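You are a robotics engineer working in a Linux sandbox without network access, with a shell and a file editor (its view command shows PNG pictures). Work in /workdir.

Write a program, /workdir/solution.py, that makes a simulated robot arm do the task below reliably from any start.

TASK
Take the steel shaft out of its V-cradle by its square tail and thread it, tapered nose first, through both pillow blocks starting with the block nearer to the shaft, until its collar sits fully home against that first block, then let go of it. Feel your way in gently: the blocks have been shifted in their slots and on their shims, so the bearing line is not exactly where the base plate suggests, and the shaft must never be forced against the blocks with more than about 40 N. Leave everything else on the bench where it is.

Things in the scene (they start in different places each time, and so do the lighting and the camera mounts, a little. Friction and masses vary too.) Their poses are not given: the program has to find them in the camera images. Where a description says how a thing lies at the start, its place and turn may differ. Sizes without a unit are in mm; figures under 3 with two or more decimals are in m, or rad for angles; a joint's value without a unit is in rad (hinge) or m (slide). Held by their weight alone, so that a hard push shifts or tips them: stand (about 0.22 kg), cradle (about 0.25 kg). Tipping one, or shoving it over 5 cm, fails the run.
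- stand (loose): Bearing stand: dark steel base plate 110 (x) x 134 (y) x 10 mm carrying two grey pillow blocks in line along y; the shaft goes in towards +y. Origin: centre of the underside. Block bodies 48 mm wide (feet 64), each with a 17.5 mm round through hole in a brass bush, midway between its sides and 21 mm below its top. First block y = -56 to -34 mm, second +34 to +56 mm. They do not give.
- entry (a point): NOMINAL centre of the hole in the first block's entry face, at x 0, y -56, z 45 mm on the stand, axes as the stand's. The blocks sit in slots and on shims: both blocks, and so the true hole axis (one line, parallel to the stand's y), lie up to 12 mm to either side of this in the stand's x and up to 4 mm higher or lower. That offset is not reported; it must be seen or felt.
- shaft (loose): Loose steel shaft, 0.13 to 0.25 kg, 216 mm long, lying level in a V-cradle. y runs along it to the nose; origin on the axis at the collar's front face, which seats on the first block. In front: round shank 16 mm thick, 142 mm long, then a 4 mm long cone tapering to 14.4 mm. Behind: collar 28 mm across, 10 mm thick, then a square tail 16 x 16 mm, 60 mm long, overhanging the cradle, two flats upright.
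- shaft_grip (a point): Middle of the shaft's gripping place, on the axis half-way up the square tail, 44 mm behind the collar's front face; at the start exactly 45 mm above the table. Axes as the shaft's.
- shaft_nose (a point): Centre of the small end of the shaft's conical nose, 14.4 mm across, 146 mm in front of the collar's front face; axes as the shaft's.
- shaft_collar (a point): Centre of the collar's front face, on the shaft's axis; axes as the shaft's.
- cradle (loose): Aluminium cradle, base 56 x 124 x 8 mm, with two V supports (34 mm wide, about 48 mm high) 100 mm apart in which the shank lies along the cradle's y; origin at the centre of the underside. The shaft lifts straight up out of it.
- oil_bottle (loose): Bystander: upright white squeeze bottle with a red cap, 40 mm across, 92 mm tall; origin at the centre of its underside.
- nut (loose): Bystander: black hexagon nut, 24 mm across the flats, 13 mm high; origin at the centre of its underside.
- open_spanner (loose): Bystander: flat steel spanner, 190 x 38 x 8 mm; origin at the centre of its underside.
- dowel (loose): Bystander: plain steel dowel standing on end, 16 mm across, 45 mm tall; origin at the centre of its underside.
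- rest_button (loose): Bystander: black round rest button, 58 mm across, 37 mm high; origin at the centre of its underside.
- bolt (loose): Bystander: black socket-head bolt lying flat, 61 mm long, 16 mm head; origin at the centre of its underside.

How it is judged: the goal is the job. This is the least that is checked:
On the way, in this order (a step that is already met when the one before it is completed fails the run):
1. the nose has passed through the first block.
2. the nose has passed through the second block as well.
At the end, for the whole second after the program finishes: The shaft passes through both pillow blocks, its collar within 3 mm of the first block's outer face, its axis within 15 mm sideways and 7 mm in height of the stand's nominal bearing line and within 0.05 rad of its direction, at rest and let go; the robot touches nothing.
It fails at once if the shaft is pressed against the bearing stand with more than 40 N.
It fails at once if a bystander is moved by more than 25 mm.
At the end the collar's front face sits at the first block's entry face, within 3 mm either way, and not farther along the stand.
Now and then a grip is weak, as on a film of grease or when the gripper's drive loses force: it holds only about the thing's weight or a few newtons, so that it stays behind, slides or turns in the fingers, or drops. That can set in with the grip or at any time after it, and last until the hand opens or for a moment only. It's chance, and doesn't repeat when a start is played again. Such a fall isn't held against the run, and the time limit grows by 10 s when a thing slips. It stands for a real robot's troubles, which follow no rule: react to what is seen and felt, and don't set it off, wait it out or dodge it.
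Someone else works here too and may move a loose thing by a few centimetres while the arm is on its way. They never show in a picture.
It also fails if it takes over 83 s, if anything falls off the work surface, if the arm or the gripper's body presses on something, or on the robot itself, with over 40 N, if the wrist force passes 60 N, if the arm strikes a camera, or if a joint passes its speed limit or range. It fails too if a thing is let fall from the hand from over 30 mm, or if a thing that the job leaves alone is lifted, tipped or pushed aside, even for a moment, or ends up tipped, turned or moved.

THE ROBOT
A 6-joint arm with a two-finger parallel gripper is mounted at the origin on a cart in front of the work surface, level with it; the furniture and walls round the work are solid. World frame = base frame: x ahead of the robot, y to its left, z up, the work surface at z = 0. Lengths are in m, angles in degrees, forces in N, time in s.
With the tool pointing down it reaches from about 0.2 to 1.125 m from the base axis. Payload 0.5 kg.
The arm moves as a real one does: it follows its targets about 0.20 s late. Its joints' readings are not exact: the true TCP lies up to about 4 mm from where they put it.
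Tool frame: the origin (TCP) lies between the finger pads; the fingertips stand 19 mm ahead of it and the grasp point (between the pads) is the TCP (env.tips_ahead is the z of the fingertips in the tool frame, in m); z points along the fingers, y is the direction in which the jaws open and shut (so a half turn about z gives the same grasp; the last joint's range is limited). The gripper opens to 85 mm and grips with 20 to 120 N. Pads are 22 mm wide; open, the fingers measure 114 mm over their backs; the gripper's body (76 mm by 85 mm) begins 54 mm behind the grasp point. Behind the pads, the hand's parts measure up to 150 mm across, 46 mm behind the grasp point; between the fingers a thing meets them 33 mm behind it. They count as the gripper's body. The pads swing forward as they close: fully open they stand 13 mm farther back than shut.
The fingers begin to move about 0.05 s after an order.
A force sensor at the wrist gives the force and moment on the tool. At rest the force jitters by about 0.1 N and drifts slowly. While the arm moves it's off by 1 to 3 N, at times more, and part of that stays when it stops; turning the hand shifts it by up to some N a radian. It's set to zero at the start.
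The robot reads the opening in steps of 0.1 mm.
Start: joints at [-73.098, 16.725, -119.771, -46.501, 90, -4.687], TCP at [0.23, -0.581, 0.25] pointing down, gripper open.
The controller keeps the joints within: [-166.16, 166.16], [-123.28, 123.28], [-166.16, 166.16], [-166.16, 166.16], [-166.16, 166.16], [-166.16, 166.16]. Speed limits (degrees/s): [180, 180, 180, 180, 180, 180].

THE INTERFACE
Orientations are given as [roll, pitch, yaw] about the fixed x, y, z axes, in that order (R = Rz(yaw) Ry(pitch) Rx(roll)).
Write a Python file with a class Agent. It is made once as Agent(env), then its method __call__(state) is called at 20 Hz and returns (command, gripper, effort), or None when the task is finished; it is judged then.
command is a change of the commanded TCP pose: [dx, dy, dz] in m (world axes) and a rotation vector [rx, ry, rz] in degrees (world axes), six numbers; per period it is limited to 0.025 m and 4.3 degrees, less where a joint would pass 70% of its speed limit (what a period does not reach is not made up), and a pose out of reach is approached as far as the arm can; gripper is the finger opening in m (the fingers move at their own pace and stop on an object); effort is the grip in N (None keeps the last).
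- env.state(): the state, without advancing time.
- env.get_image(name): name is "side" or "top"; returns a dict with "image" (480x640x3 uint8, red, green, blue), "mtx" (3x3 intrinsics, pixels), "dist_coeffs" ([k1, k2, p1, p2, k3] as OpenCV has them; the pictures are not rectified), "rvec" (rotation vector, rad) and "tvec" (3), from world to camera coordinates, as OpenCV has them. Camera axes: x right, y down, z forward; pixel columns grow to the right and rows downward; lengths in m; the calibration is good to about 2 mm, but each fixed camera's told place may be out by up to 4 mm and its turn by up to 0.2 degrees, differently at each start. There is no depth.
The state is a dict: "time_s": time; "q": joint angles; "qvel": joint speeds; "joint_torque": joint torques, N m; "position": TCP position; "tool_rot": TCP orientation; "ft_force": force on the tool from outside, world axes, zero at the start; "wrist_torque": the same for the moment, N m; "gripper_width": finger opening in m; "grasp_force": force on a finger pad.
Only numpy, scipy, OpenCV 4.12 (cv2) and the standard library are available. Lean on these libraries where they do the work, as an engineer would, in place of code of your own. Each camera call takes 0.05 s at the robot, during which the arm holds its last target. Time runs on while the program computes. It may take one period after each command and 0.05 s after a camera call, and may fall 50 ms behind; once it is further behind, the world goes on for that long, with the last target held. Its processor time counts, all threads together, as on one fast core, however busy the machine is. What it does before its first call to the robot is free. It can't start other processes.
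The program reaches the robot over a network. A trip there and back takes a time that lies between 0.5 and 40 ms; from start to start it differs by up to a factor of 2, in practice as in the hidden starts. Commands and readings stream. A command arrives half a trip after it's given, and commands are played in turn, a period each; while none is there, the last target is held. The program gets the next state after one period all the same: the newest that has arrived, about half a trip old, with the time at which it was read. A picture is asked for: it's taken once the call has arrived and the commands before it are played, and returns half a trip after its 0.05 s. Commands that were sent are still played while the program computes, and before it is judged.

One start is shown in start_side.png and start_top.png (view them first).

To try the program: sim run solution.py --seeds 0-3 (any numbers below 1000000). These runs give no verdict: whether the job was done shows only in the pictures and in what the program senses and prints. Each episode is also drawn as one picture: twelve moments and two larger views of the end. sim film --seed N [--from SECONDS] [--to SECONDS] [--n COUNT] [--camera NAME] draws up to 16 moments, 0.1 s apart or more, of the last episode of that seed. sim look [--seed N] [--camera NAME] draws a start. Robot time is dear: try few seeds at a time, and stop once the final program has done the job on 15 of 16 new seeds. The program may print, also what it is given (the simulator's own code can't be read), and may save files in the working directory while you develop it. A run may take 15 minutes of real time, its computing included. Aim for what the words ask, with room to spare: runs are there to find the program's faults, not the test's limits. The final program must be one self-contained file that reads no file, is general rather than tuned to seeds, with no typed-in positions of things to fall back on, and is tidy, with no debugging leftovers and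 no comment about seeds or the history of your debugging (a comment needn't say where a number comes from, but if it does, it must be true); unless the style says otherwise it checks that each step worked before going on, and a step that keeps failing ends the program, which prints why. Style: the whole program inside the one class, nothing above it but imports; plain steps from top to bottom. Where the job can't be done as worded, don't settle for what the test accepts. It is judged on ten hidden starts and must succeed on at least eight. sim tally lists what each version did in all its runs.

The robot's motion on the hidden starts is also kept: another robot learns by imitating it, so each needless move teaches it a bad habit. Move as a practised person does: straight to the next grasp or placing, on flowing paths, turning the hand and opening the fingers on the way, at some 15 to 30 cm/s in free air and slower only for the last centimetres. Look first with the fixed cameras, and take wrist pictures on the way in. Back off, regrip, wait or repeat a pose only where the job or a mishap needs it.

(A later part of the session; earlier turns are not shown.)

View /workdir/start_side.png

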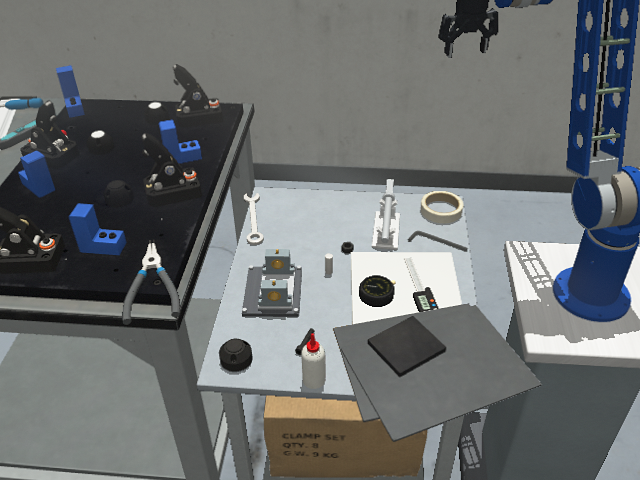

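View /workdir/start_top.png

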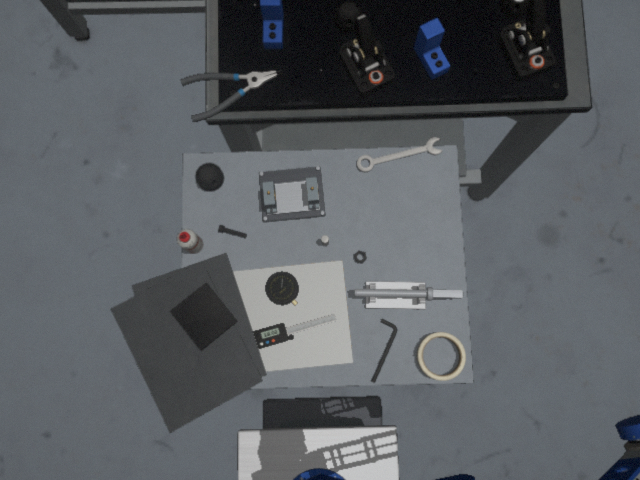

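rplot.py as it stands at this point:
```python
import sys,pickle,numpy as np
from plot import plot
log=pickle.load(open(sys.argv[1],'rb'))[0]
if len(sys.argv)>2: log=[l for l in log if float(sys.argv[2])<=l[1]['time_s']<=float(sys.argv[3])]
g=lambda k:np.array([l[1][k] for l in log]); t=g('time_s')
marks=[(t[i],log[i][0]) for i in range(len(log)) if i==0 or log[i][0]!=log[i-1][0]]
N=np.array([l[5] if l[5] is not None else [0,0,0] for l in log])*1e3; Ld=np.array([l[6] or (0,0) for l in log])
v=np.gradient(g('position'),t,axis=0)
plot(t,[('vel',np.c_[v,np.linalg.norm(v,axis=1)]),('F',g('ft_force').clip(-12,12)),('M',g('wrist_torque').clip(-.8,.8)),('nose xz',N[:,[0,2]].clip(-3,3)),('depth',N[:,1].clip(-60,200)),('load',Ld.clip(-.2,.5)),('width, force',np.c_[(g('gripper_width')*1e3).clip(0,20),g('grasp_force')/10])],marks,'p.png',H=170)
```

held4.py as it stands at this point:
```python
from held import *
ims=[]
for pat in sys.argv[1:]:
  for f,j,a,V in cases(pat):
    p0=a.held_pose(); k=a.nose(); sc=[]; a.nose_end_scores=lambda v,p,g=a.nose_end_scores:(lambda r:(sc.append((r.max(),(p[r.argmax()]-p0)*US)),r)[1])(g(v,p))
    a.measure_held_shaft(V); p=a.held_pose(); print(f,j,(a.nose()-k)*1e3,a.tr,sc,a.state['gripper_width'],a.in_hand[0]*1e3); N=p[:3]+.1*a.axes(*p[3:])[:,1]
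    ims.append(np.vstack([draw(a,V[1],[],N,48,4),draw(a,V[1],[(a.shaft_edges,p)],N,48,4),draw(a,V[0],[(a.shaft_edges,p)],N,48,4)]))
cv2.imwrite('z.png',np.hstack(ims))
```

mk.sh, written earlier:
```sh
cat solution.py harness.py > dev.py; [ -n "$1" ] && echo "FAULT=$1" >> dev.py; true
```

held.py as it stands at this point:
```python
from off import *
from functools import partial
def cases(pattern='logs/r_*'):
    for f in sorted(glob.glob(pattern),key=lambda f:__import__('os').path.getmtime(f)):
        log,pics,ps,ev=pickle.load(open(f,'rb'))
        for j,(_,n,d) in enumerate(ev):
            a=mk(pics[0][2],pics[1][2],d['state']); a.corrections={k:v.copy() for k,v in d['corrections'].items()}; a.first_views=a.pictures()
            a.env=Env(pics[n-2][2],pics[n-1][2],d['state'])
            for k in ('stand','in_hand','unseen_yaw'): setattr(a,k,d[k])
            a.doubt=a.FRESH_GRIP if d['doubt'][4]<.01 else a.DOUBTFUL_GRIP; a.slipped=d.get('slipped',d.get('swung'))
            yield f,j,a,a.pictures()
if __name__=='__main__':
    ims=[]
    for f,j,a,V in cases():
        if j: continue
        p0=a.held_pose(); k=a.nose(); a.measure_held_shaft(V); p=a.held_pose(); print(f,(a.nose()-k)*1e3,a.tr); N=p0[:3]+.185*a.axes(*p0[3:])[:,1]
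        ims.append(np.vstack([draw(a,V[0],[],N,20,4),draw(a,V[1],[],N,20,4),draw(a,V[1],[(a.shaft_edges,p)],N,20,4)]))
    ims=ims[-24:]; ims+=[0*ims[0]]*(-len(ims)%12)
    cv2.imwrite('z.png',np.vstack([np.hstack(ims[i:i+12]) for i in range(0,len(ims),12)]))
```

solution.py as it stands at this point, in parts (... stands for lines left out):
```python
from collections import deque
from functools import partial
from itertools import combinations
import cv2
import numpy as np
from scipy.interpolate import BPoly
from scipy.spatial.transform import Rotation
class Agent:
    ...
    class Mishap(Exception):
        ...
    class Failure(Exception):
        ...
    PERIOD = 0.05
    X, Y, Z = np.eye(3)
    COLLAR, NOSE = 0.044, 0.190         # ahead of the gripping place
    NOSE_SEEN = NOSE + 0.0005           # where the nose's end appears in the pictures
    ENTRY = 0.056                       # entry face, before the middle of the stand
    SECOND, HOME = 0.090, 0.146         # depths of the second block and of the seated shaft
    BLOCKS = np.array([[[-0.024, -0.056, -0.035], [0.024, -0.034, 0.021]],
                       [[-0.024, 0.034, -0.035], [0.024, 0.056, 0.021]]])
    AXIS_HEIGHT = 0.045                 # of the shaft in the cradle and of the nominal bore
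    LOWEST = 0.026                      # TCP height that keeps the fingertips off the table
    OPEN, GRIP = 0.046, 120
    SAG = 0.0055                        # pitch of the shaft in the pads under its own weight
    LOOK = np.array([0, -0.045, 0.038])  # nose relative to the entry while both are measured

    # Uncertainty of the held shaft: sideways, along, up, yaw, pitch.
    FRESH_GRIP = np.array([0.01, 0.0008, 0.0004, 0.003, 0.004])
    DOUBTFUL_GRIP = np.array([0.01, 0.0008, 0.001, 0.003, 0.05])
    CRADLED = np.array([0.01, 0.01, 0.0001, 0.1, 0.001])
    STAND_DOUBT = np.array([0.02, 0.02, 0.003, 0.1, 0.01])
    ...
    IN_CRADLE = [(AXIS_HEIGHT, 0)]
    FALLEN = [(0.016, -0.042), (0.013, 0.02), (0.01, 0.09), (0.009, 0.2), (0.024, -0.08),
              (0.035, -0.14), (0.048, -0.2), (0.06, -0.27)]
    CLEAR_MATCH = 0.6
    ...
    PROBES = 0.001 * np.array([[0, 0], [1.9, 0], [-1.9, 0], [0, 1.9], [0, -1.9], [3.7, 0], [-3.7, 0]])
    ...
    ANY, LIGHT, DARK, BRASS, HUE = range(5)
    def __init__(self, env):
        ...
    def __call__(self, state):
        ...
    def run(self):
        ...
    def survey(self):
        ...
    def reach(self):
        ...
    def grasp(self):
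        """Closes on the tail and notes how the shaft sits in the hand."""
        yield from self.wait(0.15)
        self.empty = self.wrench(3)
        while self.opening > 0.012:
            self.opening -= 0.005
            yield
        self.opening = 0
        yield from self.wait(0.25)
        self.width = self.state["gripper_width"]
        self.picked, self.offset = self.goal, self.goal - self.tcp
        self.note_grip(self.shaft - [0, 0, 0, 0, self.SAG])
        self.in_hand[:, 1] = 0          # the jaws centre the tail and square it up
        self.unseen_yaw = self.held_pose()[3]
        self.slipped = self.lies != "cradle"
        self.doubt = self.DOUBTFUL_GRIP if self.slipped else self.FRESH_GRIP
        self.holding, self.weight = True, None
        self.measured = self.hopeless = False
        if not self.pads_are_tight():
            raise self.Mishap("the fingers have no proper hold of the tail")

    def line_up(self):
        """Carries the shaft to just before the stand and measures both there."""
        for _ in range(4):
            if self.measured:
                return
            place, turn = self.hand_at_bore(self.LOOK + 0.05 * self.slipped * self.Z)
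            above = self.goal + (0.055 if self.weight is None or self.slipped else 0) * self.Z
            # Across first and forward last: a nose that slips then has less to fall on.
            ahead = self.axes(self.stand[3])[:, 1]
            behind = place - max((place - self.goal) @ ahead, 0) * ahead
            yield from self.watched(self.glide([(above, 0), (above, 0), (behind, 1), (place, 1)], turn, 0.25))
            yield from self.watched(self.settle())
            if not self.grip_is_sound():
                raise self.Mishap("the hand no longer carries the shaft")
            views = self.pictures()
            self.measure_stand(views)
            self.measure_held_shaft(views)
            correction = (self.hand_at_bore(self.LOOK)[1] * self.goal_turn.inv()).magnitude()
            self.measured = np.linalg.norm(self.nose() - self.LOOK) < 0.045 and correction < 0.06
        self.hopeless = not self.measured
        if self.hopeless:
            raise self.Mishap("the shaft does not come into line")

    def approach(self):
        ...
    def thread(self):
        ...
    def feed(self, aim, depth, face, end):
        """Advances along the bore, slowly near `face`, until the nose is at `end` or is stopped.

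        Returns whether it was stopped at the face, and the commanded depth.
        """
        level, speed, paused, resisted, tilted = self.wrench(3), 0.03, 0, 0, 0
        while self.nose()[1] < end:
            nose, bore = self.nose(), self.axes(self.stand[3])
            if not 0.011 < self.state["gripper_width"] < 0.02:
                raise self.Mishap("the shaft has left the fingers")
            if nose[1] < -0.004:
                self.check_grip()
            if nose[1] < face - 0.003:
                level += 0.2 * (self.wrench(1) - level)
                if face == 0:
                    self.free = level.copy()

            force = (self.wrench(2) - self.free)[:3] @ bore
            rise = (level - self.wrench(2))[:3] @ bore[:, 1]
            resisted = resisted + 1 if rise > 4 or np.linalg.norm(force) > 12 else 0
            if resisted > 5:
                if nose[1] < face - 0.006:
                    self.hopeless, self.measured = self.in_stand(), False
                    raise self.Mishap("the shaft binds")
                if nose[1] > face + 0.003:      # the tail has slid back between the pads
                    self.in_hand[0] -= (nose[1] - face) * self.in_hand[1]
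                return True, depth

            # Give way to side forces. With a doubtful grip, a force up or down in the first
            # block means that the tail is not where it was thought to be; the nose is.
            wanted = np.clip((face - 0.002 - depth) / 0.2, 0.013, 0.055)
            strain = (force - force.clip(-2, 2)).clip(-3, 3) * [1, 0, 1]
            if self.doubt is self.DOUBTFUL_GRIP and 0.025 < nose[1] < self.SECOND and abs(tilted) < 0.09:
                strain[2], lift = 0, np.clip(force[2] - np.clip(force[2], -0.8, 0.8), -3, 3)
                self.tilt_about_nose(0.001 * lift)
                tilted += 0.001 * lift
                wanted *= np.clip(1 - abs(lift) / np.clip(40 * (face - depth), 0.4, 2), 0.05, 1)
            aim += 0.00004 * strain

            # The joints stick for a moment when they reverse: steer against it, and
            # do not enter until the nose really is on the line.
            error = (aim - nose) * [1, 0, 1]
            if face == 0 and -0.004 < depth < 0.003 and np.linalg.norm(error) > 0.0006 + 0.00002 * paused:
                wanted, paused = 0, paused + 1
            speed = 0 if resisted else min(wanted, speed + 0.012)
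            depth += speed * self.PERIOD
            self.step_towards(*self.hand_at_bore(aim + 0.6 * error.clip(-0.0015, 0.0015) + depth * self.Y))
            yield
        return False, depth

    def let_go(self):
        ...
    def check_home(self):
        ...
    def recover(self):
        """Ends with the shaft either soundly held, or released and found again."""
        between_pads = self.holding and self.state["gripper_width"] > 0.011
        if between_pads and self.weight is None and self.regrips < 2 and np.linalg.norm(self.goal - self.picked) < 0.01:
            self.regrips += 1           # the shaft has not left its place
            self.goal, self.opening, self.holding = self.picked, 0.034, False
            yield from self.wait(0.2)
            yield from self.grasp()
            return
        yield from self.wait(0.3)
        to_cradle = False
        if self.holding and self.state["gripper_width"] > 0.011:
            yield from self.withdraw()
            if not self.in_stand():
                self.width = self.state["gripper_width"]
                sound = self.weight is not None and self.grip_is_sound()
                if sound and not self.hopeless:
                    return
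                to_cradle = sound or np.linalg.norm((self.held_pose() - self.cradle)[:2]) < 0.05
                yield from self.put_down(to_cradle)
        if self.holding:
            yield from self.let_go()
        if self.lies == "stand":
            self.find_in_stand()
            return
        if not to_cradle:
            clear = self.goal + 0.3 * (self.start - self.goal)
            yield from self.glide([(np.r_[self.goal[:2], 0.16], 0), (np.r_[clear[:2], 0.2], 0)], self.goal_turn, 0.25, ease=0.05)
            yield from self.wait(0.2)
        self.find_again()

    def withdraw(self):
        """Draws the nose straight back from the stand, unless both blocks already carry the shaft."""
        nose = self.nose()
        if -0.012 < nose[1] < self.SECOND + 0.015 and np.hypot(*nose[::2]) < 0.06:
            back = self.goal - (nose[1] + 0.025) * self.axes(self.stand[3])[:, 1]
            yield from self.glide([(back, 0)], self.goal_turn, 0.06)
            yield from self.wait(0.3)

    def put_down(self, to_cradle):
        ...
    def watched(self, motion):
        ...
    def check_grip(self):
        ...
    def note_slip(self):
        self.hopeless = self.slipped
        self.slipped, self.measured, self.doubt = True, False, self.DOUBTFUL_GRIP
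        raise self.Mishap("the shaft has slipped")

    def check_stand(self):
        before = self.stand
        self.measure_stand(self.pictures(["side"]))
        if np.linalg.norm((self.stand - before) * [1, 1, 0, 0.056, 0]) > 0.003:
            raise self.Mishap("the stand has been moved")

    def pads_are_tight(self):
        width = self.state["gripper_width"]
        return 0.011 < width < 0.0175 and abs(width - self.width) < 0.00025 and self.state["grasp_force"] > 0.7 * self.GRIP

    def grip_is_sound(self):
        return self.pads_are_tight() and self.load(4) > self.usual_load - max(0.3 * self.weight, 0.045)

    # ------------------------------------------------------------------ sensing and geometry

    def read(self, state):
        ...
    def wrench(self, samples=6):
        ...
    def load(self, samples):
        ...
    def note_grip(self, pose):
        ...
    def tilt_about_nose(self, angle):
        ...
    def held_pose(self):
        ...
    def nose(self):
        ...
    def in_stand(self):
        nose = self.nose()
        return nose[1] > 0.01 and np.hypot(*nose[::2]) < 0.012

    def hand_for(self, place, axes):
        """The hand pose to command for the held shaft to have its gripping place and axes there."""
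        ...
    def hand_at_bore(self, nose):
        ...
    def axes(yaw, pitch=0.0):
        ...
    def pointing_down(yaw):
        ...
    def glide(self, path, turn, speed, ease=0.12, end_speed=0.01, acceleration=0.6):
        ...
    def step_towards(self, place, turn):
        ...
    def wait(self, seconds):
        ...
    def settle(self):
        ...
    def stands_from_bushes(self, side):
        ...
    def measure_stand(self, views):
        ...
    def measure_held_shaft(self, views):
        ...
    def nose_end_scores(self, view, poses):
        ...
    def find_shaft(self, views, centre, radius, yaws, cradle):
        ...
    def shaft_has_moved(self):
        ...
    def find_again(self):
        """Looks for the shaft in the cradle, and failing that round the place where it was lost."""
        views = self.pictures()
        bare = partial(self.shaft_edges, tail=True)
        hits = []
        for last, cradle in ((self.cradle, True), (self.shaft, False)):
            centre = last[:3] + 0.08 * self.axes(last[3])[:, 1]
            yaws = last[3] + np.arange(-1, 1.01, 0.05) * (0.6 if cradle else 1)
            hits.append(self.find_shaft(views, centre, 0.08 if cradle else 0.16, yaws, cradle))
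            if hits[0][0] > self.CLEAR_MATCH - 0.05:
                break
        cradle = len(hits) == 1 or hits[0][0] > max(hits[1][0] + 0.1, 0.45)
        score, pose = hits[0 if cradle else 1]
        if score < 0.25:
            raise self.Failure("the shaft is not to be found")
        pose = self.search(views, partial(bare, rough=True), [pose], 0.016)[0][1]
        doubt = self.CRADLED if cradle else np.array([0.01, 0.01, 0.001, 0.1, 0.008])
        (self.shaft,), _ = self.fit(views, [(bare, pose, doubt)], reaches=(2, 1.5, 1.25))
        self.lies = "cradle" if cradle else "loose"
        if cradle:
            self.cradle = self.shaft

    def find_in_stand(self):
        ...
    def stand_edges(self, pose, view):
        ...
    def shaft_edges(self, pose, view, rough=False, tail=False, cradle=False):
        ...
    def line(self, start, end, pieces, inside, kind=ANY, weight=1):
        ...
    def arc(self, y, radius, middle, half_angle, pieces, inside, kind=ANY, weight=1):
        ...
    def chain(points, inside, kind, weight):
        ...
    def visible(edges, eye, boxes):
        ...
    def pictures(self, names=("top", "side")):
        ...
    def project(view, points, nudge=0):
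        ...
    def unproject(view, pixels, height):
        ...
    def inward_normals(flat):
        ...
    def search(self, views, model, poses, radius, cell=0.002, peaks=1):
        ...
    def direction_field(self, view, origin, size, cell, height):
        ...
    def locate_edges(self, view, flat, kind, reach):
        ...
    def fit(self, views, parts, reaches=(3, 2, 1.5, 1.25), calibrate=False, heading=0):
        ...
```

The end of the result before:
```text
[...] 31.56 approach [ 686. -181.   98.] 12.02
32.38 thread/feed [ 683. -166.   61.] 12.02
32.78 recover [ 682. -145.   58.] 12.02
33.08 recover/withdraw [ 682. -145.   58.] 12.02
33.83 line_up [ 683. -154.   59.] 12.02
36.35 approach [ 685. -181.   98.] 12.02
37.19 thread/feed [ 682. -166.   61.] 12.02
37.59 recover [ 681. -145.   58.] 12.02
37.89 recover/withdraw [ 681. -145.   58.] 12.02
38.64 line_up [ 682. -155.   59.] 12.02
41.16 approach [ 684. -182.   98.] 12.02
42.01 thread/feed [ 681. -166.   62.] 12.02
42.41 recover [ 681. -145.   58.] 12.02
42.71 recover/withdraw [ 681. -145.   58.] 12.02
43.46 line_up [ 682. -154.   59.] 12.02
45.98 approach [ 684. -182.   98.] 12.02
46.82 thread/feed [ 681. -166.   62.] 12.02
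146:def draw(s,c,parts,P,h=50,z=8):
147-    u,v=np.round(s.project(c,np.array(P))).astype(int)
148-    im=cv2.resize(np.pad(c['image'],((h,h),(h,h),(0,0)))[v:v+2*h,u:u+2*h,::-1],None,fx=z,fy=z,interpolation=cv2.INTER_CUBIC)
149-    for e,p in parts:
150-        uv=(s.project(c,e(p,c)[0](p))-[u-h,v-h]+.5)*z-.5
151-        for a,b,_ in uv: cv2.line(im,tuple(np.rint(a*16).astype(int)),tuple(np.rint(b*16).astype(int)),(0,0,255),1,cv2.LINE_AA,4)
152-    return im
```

```bash
cd /workdir && cat > t12.py <<'E'
from held import *
import os
ims=[]
for f in sorted(glob.glob('logs/r_*'),key=os.path.getmtime):
    log,pics,ps,ev=pickle.load(open(f,'rb'))
    for i,p in enumerate(pics):
        if p[0].startswith('recover') and p[1]=='top':
            a=mk(pics[0][2],pics[1][2],log[0][1]); a.survey()
            # where let go
            k=max(j for j,l in enumerate(log) if l[1]['time_s']<p[3] and l[5] is not None)
            st=log[k][1]; a.shaft=np.r_[st['position'][:2],.02,a.stand[3],0]
            a.env=Env(pics[i][2],pics[i+1][2],st); a.tr=[]
            try: a.find_again()
            except Exception as e: print(f,i,e); continue
            print(f,i,a.lies,a.shaft*US,a.tr[-2:])
            if a.lies=='cradle': continue
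            V=a.pictures(); P=a.shaft; N=P[:3]+.08*a.axes(*P[3:])[:,1]; m=[(partial(a.shaft_edges,tail=True),P)]
            ims.append(np.hstack([np.vstack([draw(a,V[0],[],N,70,5)[200:500],draw(a,V[0],m,N,70,5)[200:500]]),draw(a,V[1],[],N,60,5)[:,150:450],draw(a,V[1],m,N,60,5)[:,150:450]]))
cv2.imwrite('z.png',np.vstack(ims[-3:]))
E
OMP_NUM_THREADS=1 python3 t12.py
```

View /workdir/z.png

```text
logs/r_632874152655.pkl 3 cradle [ 423.41 -351.83   45.     -0.14    0.01] [0.7, ('f', 0.64)]
logs/r_102967345792.pkl 3 loose [ 562.99 -177.3    15.39   -8.11   -2.3 ] [0.78, ('f', 0.67)]
logs/r_105193399164.pkl 3 loose [ 635.16 -231.79   15.58   -0.67   -2.34] [0.7, ('f', 0.66)]
logs/r_197570547437.pkl 16 cradle [ 388.71 -311.05   45.    -28.22    0.01] [0.59, ('f', 0.72)]
logs/r_205586060401.pkl 3 loose [ 641.88 -187.3    10.11    0.47    5.68] [0.71, ('f', 0.67)]
logs/r_205586060401.pkl 15 cradle [ 469.87 -256.12   45.01  -16.7     0.01] [0.59, ('f', 0.68)]
logs/r_240896132856.pkl 5 loose [ 631.91 -206.68   15.39   -3.22   -2.36] [0.73, ('f', 0.67)]
logs/r_531107351041.pkl 3 loose [ 566.54 -307.36   16.19   -6.89   -2.37] [0.71, ('f', 0.58)]
logs/r_553700500641.pkl 3 loose [ 653.74 -231.44   12.36    1.51    1.33] [0.63, ('f', 0.55)]
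logs/r_553700500641.pkl 5 loose [ 653.16 -240.8    16.37   -0.01   -2.41] [0.59, ('f', 0.67)]
```

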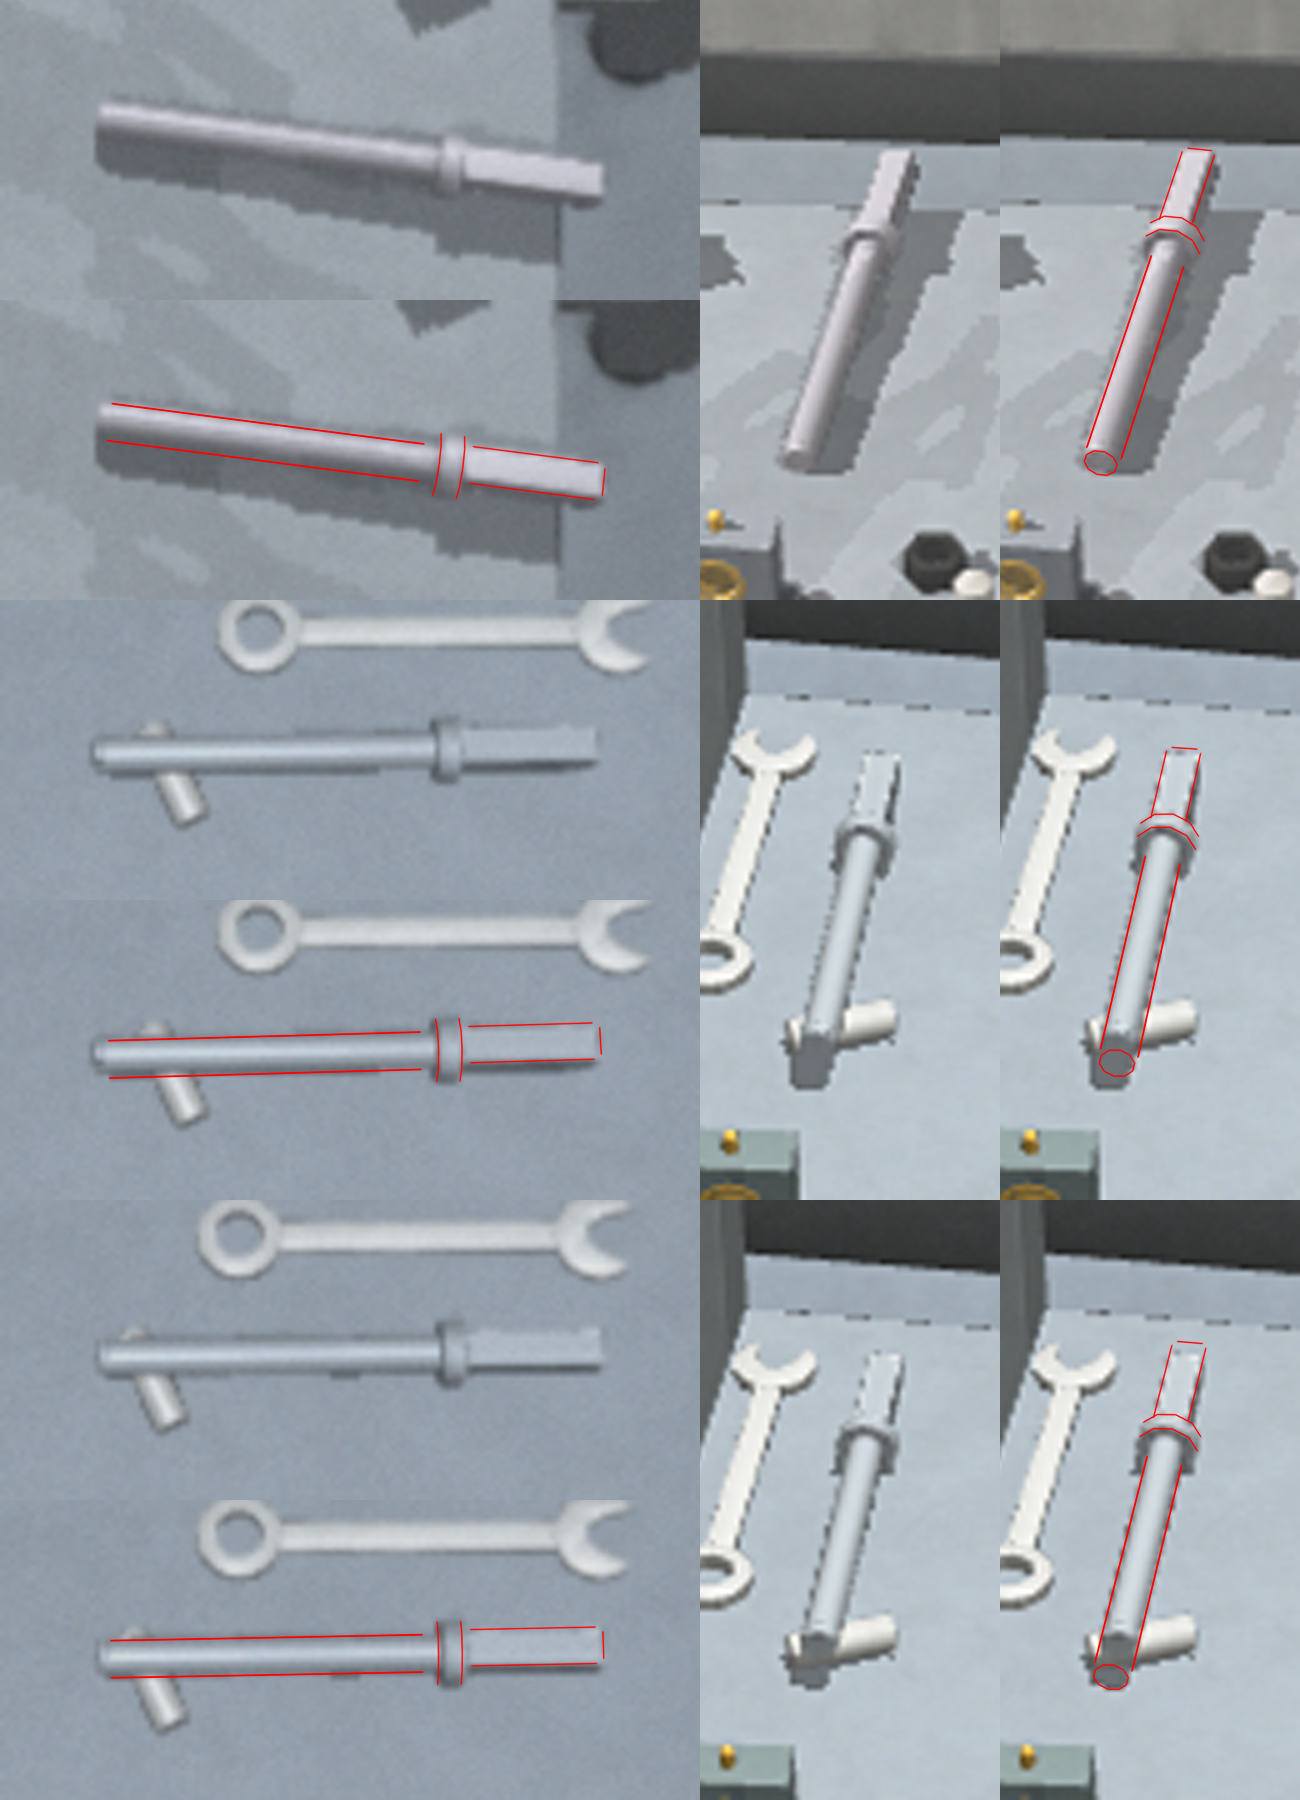

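```bash
cd /workdir && cat > t13.py <<'E'
from held import *
import os
for f in sorted(glob.glob('logs/r_*'),key=os.path.getmtime):
    log,pics,ps,ev=pickle.load(open(f,'rb'))
    for i,p in enumerate(pics):
        if p[0].startswith('recover') and p[1]=='top':
            a=mk(pics[0][2],pics[1][2],log[0][1]); a.survey()
            k=max(j for j,l in enumerate(log) if l[1]['time_s']<p[3] and l[5] is not None)
            st=log[k][1]; a.shaft=np.r_[st['position'][:2],.02,a.stand[3],0]
            a.env=Env(pics[i][2],pics[i+1][2],st); a.tr=[]
            a.find_again(); V=a.pictures(); P=a.shaft; ax=a.axes(*P[3:])[:,1]
            d=a.CRADLED if a.lies=='cradle' else np.array([0.01, 0.01, 0.001, 0.1, 0.008])
            out=[]
            for s in (-.015,-.01,-.005,0,.005,.01,.015):
                t=time.process_time()
                (q,),sup=a.fit(V,[(partial(a.shaft_edges,tail=True),P+np.r_[s*ax,0,0],d)],reaches=(2,1.5,1.25))
                out.append(f"{(q-P)[:3]@ax*1e3:5.1f}:{sup:.2f}")
            print(f[-12:],i,a.lies,*out,round(time.process_time()-t,3))
E
OMP_NUM_THREADS=1 python3 t13.py
```

```text
74152655.pkl 3 cradle -18.4:0.42 -10.0:0.49   0.0:0.67   0.0:0.65   0.0:0.66   9.7:0.54  13.2:0.51 0.007
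67345792.pkl 3 loose -12.8:0.52  -9.9:0.60  -4.5:0.56  -0.1:0.68   0.1:0.67   8.8:0.53  16.9:0.52 0.007
93399164.pkl 3 loose -10.3:0.54 -10.3:0.54  -0.1:0.65  -0.1:0.65   1.9:0.67   9.8:0.59  12.4:0.58 0.007
70547437.pkl 16 cradle -12.3:0.58  -9.1:0.61  -0.1:0.71   0.0:0.72   0.4:0.71   9.8:0.64  11.7:0.64 0.007
86060401.pkl 3 loose -15.0:0.50  -9.9:0.57   0.0:0.71   0.5:0.70   1.3:0.67   9.0:0.59  11.9:0.61 0.007
86060401.pkl 15 cradle -12.7:0.56  -9.9:0.58  -1.7:0.67  -0.1:0.68   3.3:0.60  10.7:0.58  16.8:0.58 0.007
96132856.pkl 5 loose -11.5:0.55 -11.6:0.54  -0.2:0.68  -0.2:0.66   1.3:0.65   9.5:0.62  12.6:0.55 0.007
07351041.pkl 3 loose -11.6:0.42  -8.9:0.47  -0.9:0.58   0.2:0.57   0.9:0.58   8.8:0.45  12.3:0.43 0.007
00500641.pkl 3 loose -11.5:0.47  -9.3:0.49  -0.9:0.54  -0.8:0.54   2.5:0.55   8.9:0.55  11.8:0.53 0.007
00500641.pkl 5 loose -15.3:0.42 -10.5:0.46  -3.0:0.59   0.1:0.61   7.1:0.57   9.7:0.51   9.7:0.58 0.007
```

```bash
cd /workdir && python3 - <<'E'
s=open('solution.py').read()
def rep(a,b,n=1):
    global s
    assert s.count(a)==n,(a,s.count(a))
    s=s.replace(a,b)
rep("LOWEST = 0.026 ","LOWEST = 0.024 ")
rep("""    SAG = 0.0055 ""","""    STIFFNESS = 2000                    # of the arm and wrist against a push along the shaft
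    SAG = 0.0055 """)
rep("""        self.empty = self.wrench(3)
""","""        self.empty = self.free = self.wrench(3)
""")
rep("""        self.holding, self.weight = True, None
""","""        self.holding, self.weight, self.slips = True, None, 0
""")
rep("""            if not 0.011 < self.state["gripper_width"] < 0.02:
""","""            if not self.tail_between_pads():
""")
rep("""                if nose[1] < face - 0.006:
                    self.hopeless, self.measured = self.in_stand(), False
                    raise self.Mishap("the shaft binds")
""","""                if nose[1] < face - 0.006:
                    if not self.in_stand():
                        self.note_slip()
                    self.hopeless = True
                    raise self.Mishap("the shaft binds")
""")
rep("""        between_pads = self.holding and self.state["gripper_width"] > 0.011
        if between_pads and self.weight is None and self.regrips < 2 and np.linalg.norm(self.goal - self.picked) < 0.01:
            self.regrips += 1           # the shaft has not left its place
""","""        unmoved = self.tail_between_pads() and self.weight is None and np.linalg.norm(self.goal - self.picked) < 0.01
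        if unmoved and self.regrips < 2:
            self.regrips += 1
""")
rep("""        if self.holding and self.state["gripper_width"] > 0.011:
""","""        if self.tail_between_pads():
""")
rep("""        nose = self.nose()
        if -0.012 < nose[1] < self.SECOND + 0.015 and np.hypot(*nose[::2]) < 0.06:
            back = self.goal - (nose[1] + 0.025) * self.axes(self.stand[3])[:, 1]
            yield from self.glide([(back, 0)], self.goal_turn, 0.06)
            yield from self.wait(0.3)
""","""        ahead = self.axes(self.stand[3])[:, 1]
        push = (self.free - self.wrench(3))[:3] @ ahead
        if push > 4 and np.linalg.norm(self.nose()) < 0.022:
            # The nose rests on the entry face, which tells how far it reaches from the hand.
            self.measure_stand(self.pictures(["side"]))
            self.in_hand[0] -= np.clip(self.nose()[1] - push / self.STIFFNESS, -0.016, 0.016) * self.in_hand[1]
        nose = self.nose()
        if -0.012 < nose[1] < self.SECOND + 0.015 and np.hypot(*nose[::2]) < 0.06:
            yield from self.glide([(self.goal - (nose[1] + 0.025) * ahead, 0)], self.goal_turn, 0.06)
            yield from self.wait(0.3)
""")
rep("""        self.hopeless = self.slipped
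""","""        \"\"\"Has the shaft measured afresh, or gripped afresh if that has not helped.\"\"\"
        self.slips += 1
        self.hopeless = self.slipped or self.slips > 2
""")
rep("""    def pads_are_tight(self):
        width = self.state["gripper_width"]
        return 0.011 < width < 0.0175 and abs(width - self.width) < 0.00025 and self.state["grasp_force"] > 0.7 * self.GRIP
""","""    def tail_between_pads(self):
        return self.holding and 0.008 < self.state["gripper_width"] < 0.026

    def pads_are_tight(self):
        width, force = self.state["gripper_width"], self.state["grasp_force"]
        return 0.008 < width < 0.0175 and abs(width - self.width) < 0.00025 and force > 0.7 * self.GRIP
""")
rep("""        (self.shaft,), _ = self.fit(views, [(bare, pose, doubt)], reaches=(2, 1.5, 1.25))
""","""        # One face of the collar is easily taken for the other, so the fit starts from several places.
        starts = [pose + np.r_[shift * self.axes(*pose[3:])[:, 1], 0, 0] for shift in np.linspace(-0.012, 0.012, 7)]
        fits = [self.fit(views, [(bare, start, doubt)], reaches=(2, 1.5, 1.25)) for start in starts]
        (self.shaft,), _ = max(fits, key=lambda fit: fit[1])
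""")
open('solution.py','w').write(s)
E
grep -n "0\.011" solution.py; bash mk.sh "dict(when=lambda s,st:st['time_s']-s.tg>1.0,width=.0161,**{'for':.06})"; sim run dev.py --seeds 31
```

```text
547:                yield np.r_[(near + far) / 2 - 0.011 * axis, np.arctan2(-axis[0], axis[1]), 0]
666:            sink = 0.0007 if pitch == 0 else pitch * (self.NOSE + 0.011 - depth)
seed 31: ran (79.51 s, 1.4 s of it while the program computed)
  peaks (forces smoothed over 0.04 s; joint_speed as a share of its limit): {'wrist_N': 21.03, 'joint_speed': 0.3}
  printed:
       [4.8] FAULT on
       [4.9] FAULT off
    4.9 s: the shaft has slipped.
       [7.0] held: corr [  0.07  -7.28 -52.58] pitch -16.04 fresh False weight 0.157 load 0.164
       [8.6] held: corr [-0.64  0.02  1.12] pitch 0.36 fresh False weight 0.157 load 0.174
       [9.7] feed 0 False nose [-0.59 -7.59 -2.09] aim [0. 0. 0.] Fmax [0.68 0.91 0.67]
       [11.2] feed 0 True nose [ 0.92 -2.8  -0.48] aim [0. 0. 0.] Fmax [0.73 7.4  0.81]
    11.2 s: the nose has met a block; feeling for the hole.
       [15.1] feed 0 True nose [ 0.9  -2.6   0.77] aim [0.  0.  1.9] Fmax [1.82 7.77 1.08]
    15.1 s: the nose has met a block; feeling for the hole.
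       [26.0] feed 0 True nose [ 1.52 -2.65  1.43] aim [ 0.   0.  -1.9] Fmax [1.9  7.56 0.5 ]
    26.0 s: the nose has met a block; feeling for the hole.
       [33.0] feed 0 True nose [ 2.79 -2.73  1.76] aim [1.9 0.  0. ] Fmax [1.98 7.66 0.81]
    33.0 s: the nose has met a block; feeling for the hole.
       [39.4] feed 0 True nose [-0.38 -2.66  0.44] aim [-1.9  0.   0. ] Fmax [0.95 6.33 0.64]
    39.4 s: the nose has met a block; feeling for the hole.
       [46.0] feed 0 True nose [ 0.62 -2.71  2.42] aim [0.  0.  3.7] Fmax [1.6  7.3  1.77]
    46.0 s: the nose has met a block; feeling for the hole.
       [59.0] feed 0 True nose [ 1.73 -2.46  0.44] aim [ 0.   0.  -3.7] Fmax [1.43 7.54 1.4 ]
    59.0 s: the nose has met a block; feeling for the hole.
    59.7 s: the nose does not find the hole.
       [65.0] found cradle [ 440.05 -327.48   45.01    2.09    0.  ]
       [69.6] held: corr [-0.68  0.49 -0.4 ] pitch -0.07 fresh True weight 0.165 load 0.166
       [70.8] feed 0 False nose [-0.44 -7.38 -1.7 ] aim [0. 0. 0.] Fmax [0.82 0.92 0.54]
       [72.3] feed 0 False nose [0.21 6.3  0.17] aim [0. 0. 0.] Fmax [0.55 0.54 0.71]
       [74.9] feed 0.09 False nose [ 0.27 96.42 -0.09] aim [0. 0. 0.] Fmax [0.91 0.8  0.89]
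       [76.7] feed 0.146 True nose [  0.69 145.56  -0.76] aim [0. 0. 0.] Fmax [1.64 8.39 1.27]
       [78.0] seen depth 146.4 stand moved [-0.76  1.3   0.  ]
    Done: the shaft is home.
       logs/r_897865182187.pkl
seed 31 drawn, picture: /workdir/pics/film_45_31.png
1 run
```

```bash
cd /workdir && python3 rplot.py logs/r_897865182187.pkl 8 27; OMP_NUM_THREADS=1 python3 held4.py logs/r_897865182187.pkl
```

View /workdir/p.png

View /workdir/z.png

```text
logs/r_897865182187.pkl 0 [  0.07  -7.28 -52.58] [0.7, ('f', 0.83)] [(np.float64(0.8464029805419594), array([  0.  ,   0.  ,   0.  ,   0.  , -16.04]))] 0.012733000000000001 [-0.98  0.01  1.47]
logs/r_897865182187.pkl 1 [-0.64  0.02  1.12] [0.85, ('f', 0.67)] [(np.float64(0.7334166578304474), array([-0.02,  0.  ,  0.  ,  0.  ,  0.29]))] 0.012733000000000001 [-0.97  0.74  1.6 ]
logs/r_897865182187.pkl 2 [-0.68  0.49 -0.4 ] [0.82, ('f', 0.77)] [(np.float64(0.6995167292367791), array([-1.  , -0.04,  0.  ,  0.  , -0.29]))] 0.013804 [-1.38  0.57  1.53]
```

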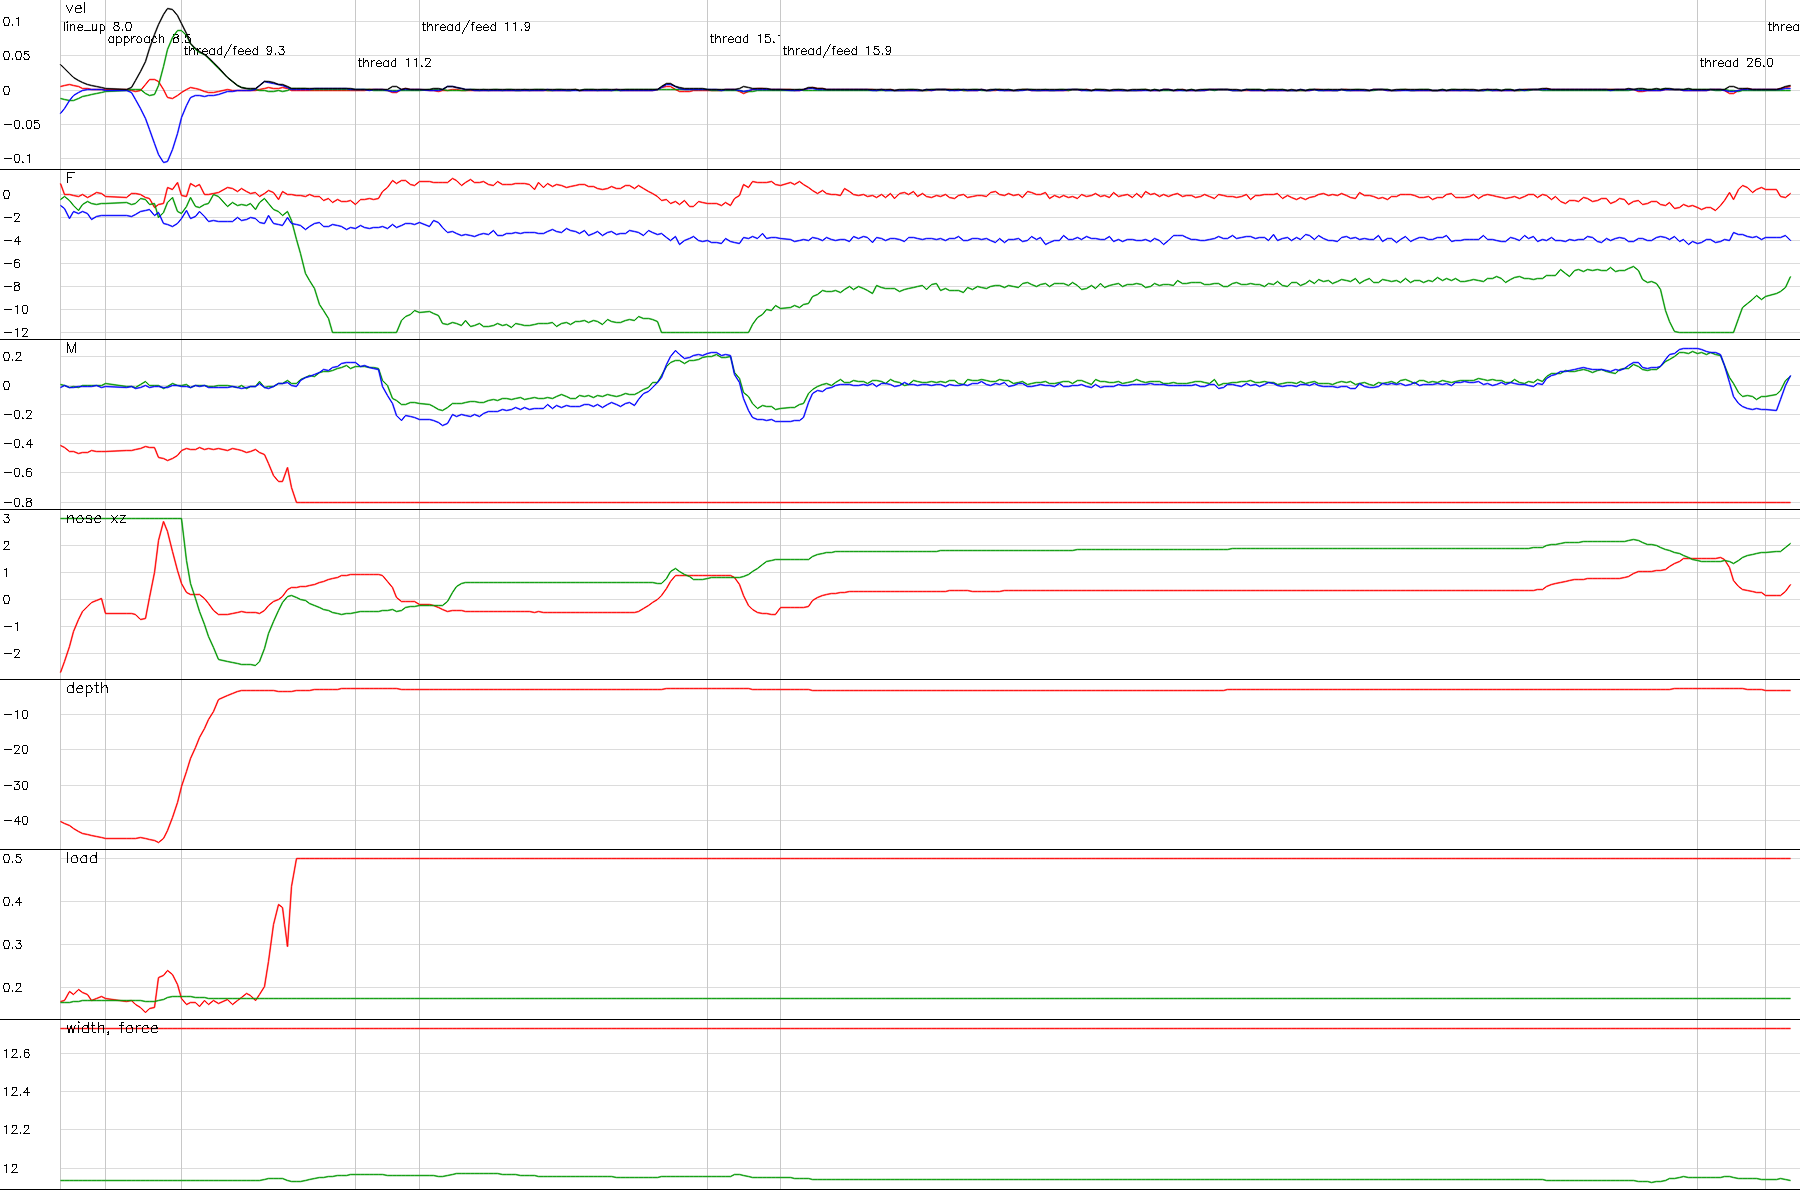

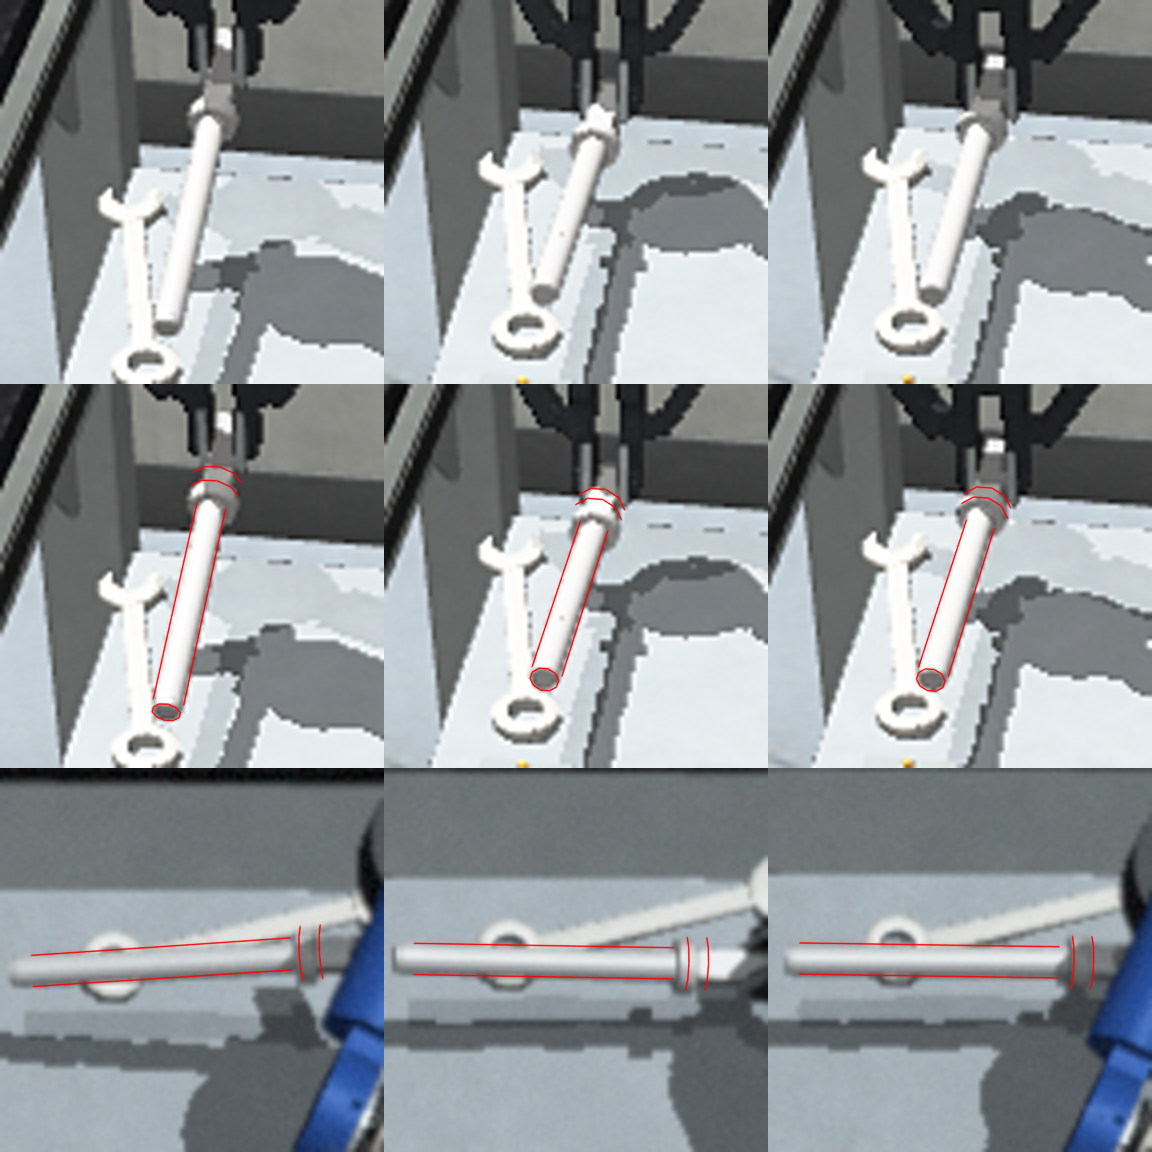

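```bash
cd /workdir && cat > t14.py <<'E'
from held import *
for f,j,a,V in cases():
    a.measure_held_shaft(V); P=a.held_pose(); ax=a.axes(*P[3:])[:,1]
    def model(pose,view):
        Y=a.Y; nose=a.NOSE_SEEN-a.COLLAR
        eye = (view["eye"] - pose[:3]) @ a.axes(*pose[3:]) - a.COLLAR * Y
        facing = np.arctan2(eye[2], eye[0])
        e=np.vstack([a.arc(nose, 0.0072, facing, 0.7, 3, 0 * Y, a.LIGHT, 4)])
        pts=e[:, :9].reshape(-1, 3, 3) + a.COLLAR * Y
        return (pts@a.axes(*pose[3:]).T+pose[:3])
    flat=a.project(V[0],model(P,V[0])); n,o,c=a.locate_edges(V[0],flat,a.LIGHT,5)
    px=np.linalg.norm(a.project(V[0],P[:3]+ax*.19)-a.project(V[0],P[:3]+ax*.191))
    print(f[-16:],j,a.doubt is a.FRESH_GRIP,-o/px,c)
E
OMP_NUM_THREADS=1 python3 t14.py
```

```text
626065256935.pkl 0 True [-0.72 -0.42 -0.46] [0.91 0.97 0.96]
632874152655.pkl 0 True [-3.75 -2.21 -2.33] [0.32 0.25 0.05]
634018862274.pkl 0 True [-4.71 -5.86 -5.41] [0.06 0.94 0.96]
634018862274.pkl 1 False [-0.12 -0.17 -5.73] [0.55 0.45 0.97]
634018862274.pkl 2 False [-9.69 -9.24 -4.67] [0.94 0.97 0.94]
764979934335.pkl 0 True [-0.41 -0.39 -0.67] [0.94 0.96 0.93]
767679998576.pkl 0 True [-4.78 -4.23 -3.57] [0.46 0.78 0.87]
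767870320752.pkl 0 True [ 0.91 -0.51 -1.05] [0.59 0.81 0.79]
767946740287.pkl 0 True [ 0.13 -0.57 -2.83] [0.88 0.52 0.25]
777946743909.pkl 0 True [ 0.16 -1.81 -2.18] [0.52 0.48 0.37]
781289057400.pkl 0 True [-2.71 -2.42 -2.58] [0.75 0.85 0.81]
781340575007.pkl 0 True [-2.06 -3.05 -2.17] [0.76 0.81 0.65]
102967345792.pkl 0 False [-1.37 -1.27 -1.03] [0.96 0.94 0.93]
105193399164.pkl 0 False [-0.72 -1.04 -3.36] [0.6  0.67 0.38]
197570547437.pkl 0 False [-0.52 -0.97 -1.68] [0.75 0.39 0.4 ]
197570547437.pkl 1 False [ 1.15  0.48 -0.13] [0.9  0.86 0.46]
197570547437.pkl 2 True [ 0.1  -2.38 -2.94] [0.81 0.68 0.2 ]
205586060401.pkl 0 False [-1.56 -1.43 -1.92] [0.87 0.96 0.82]
205586060401.pkl 1 True [-0.07 -5.11 -3.75] [0.44 0.76 0.42]
Traceback (most recent call last):
  File "/workdir/t14.py", line 3, in <module>
    a.measure_held_shaft(V); P=a.held_pose(); ax=a.axes(*P[3:])[:,1]
    ~~~~~~~~~~~~~~~~~~~~^^^
  File "/workdir/solution.py", line 578, in measure_held_shaft
    self.note_slip()
    ~~~~~~~~~~~~~~^^
  File "/workdir/solution.py", line 413, in note_slip
    self.slips += 1
    ^^^^^^^^^^
AttributeError: 'A' object has no attribute 'slips'. Did you mean: 'steps'?
```

```bash
cd /workdir && python3 - <<'E'
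s=open('solution.py').read()
def rep(a,b,n=1):
    global s
    assert s.count(a)==n,(a,s.count(a))
    s=s.replace(a,b)
rep("""    STIFFNESS = 2000                    # of the arm and wrist against a push along the shaft
""","")
rep("np.clip(self.nose()[1] - push / self.STIFFNESS, -0.016, 0.016)","np.clip(self.nose()[1], -0.016, 0.016)")
rep("""                level += 0.2 * (self.wrench(1) - level)
""","""                level += (0.2 * (self.wrench(1) - level)).clip(-0.12, 0.12)     # too slow to hide a contact
""")
rep("""                if nose[1] < face - 0.006:
                    if not self.in_stand():
                        self.note_slip()
                    self.hopeless = True
""","""                if not self.in_stand() and abs(nose[1] - face) > 0.002:
                    self.note_slip()
                if nose[1] < face - 0.006:
                    self.hopeless = True
""")
rep("0.0006 + 0.00002 * paused","0.0006 + 0.00003 * paused")
rep("""        push = (self.free - self.wrench(3))[:3] @ ahead
        if push > 4 and np.linalg.norm(self.nose()) < 0.022:
""","""        if (self.free - self.wrench(3))[:3] @ ahead > 3 and np.linalg.norm(self.nose()) < 0.022:
""")
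open('solution.py','w').write(s)
h=open('held.py').read().replace("a.slipped=d.get","a.slips=0; a.slipped=d.get"); open('held.py','w').write(h)
E
cat > t15.py <<'E'
import glob,pickle,os,numpy as np
np.set_printoptions(suppress=True,precision=2)
for f in sorted(glob.glob('logs/r_*'),key=os.path.getmtime):
    log=pickle.load(open(f,'rb'))[0]
    k=[i for i in range(1,len(log)) if log[i][0]=='let_go' and log[i-1][0]!='let_go']
    if k: print(f,log[k[-1]-1][5]*1e3)
E
python3 t15.py; bash mk.sh "dict(when=lambda s,st:st['time_s']-s.tg>1.0,width=.0161,**{'for':.06})"; sim run dev.py --seeds 31
```

```text
logs/r_626065256935.pkl [  0.32 146.22  -0.65]
logs/r_632874152655.pkl [  0.81 145.51  -0.11]
logs/r_634018862274.pkl [  0.82 146.92   1.08]
logs/r_102967345792.pkl [  0.28 147.    -1.57]
logs/r_105193399164.pkl [  0.66 146.56  -0.65]
logs/r_197570547437.pkl [  0.3  146.16  -1.11]
logs/r_205586060401.pkl [  0.22 147.1   -0.8 ]
logs/r_240896132856.pkl [  0.2  145.95  -0.05]
logs/r_266605401295.pkl [  0.71 146.26  -0.71]
logs/r_291029366974.pkl [  0.67 168.94   0.85]
logs/r_531107351041.pkl [  0.61 147.59  -0.63]
logs/r_897865182187.pkl [  0.65 145.55  -0.78]
seed 31: ran (25.89 s, 1.27 s of it while the program computed)
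  peaks (forces smoothed over 0.04 s; joint_speed as a share of its limit): {'wrist_N': 8.34, 'joint_speed': 0.22}; upsets: ['stand was moved 18 mm at 14.7 s']
  printed:
    3.9 s: the grip has weakened.
       [4.8] FAULT on
       [5.0] FAULT off
    5.0 s: the grip has weakened.
       [8.1] found cradle [ 439.86 -330.62   45.      1.88    0.01]
       [12.6] held: corr [-0.49  0.   -0.18] pitch -0.02 fresh True weight 0.16 load 0.151
       [13.7] feed 0 False nose [-0.39 -7.31 -1.7 ] aim [0. 0. 0.] Fmax [0.41 0.88 1.28]
       [15.3] feed 0 False nose [0.27 6.36 0.2 ] aim [0. 0. 0.] Fmax [0.55 0.75 0.72]
    15.3 s: the stand has been moved.
       [17.5] feed 0 False nose [-1.01 -6.46 -3.07] aim [0. 0. 0.] Fmax [1.07 0.59 0.86]
       [18.8] feed 0 False nose [0.31 6.27 0.25] aim [0. 0. 0.] Fmax [0.43 0.57 0.57]
       [21.4] feed 0.09 False nose [ 0.3  96.45 -0.08] aim [0. 0. 0.] Fmax [1.39 1.3  1.55]
       [23.1] feed 0.146 True nose [  0.65 145.33  -0.65] aim [0. 0. 0.] Fmax [1.08 7.65 0.8 ]
       [24.4] seen depth 146.4 stand moved [ 0.47 18.23 -0.04]
    Done: the shaft is home.
       logs/r_36498999215.pkl
seed 31 drawn, picture: /workdir/pics/film_46_31.png
1 run
```

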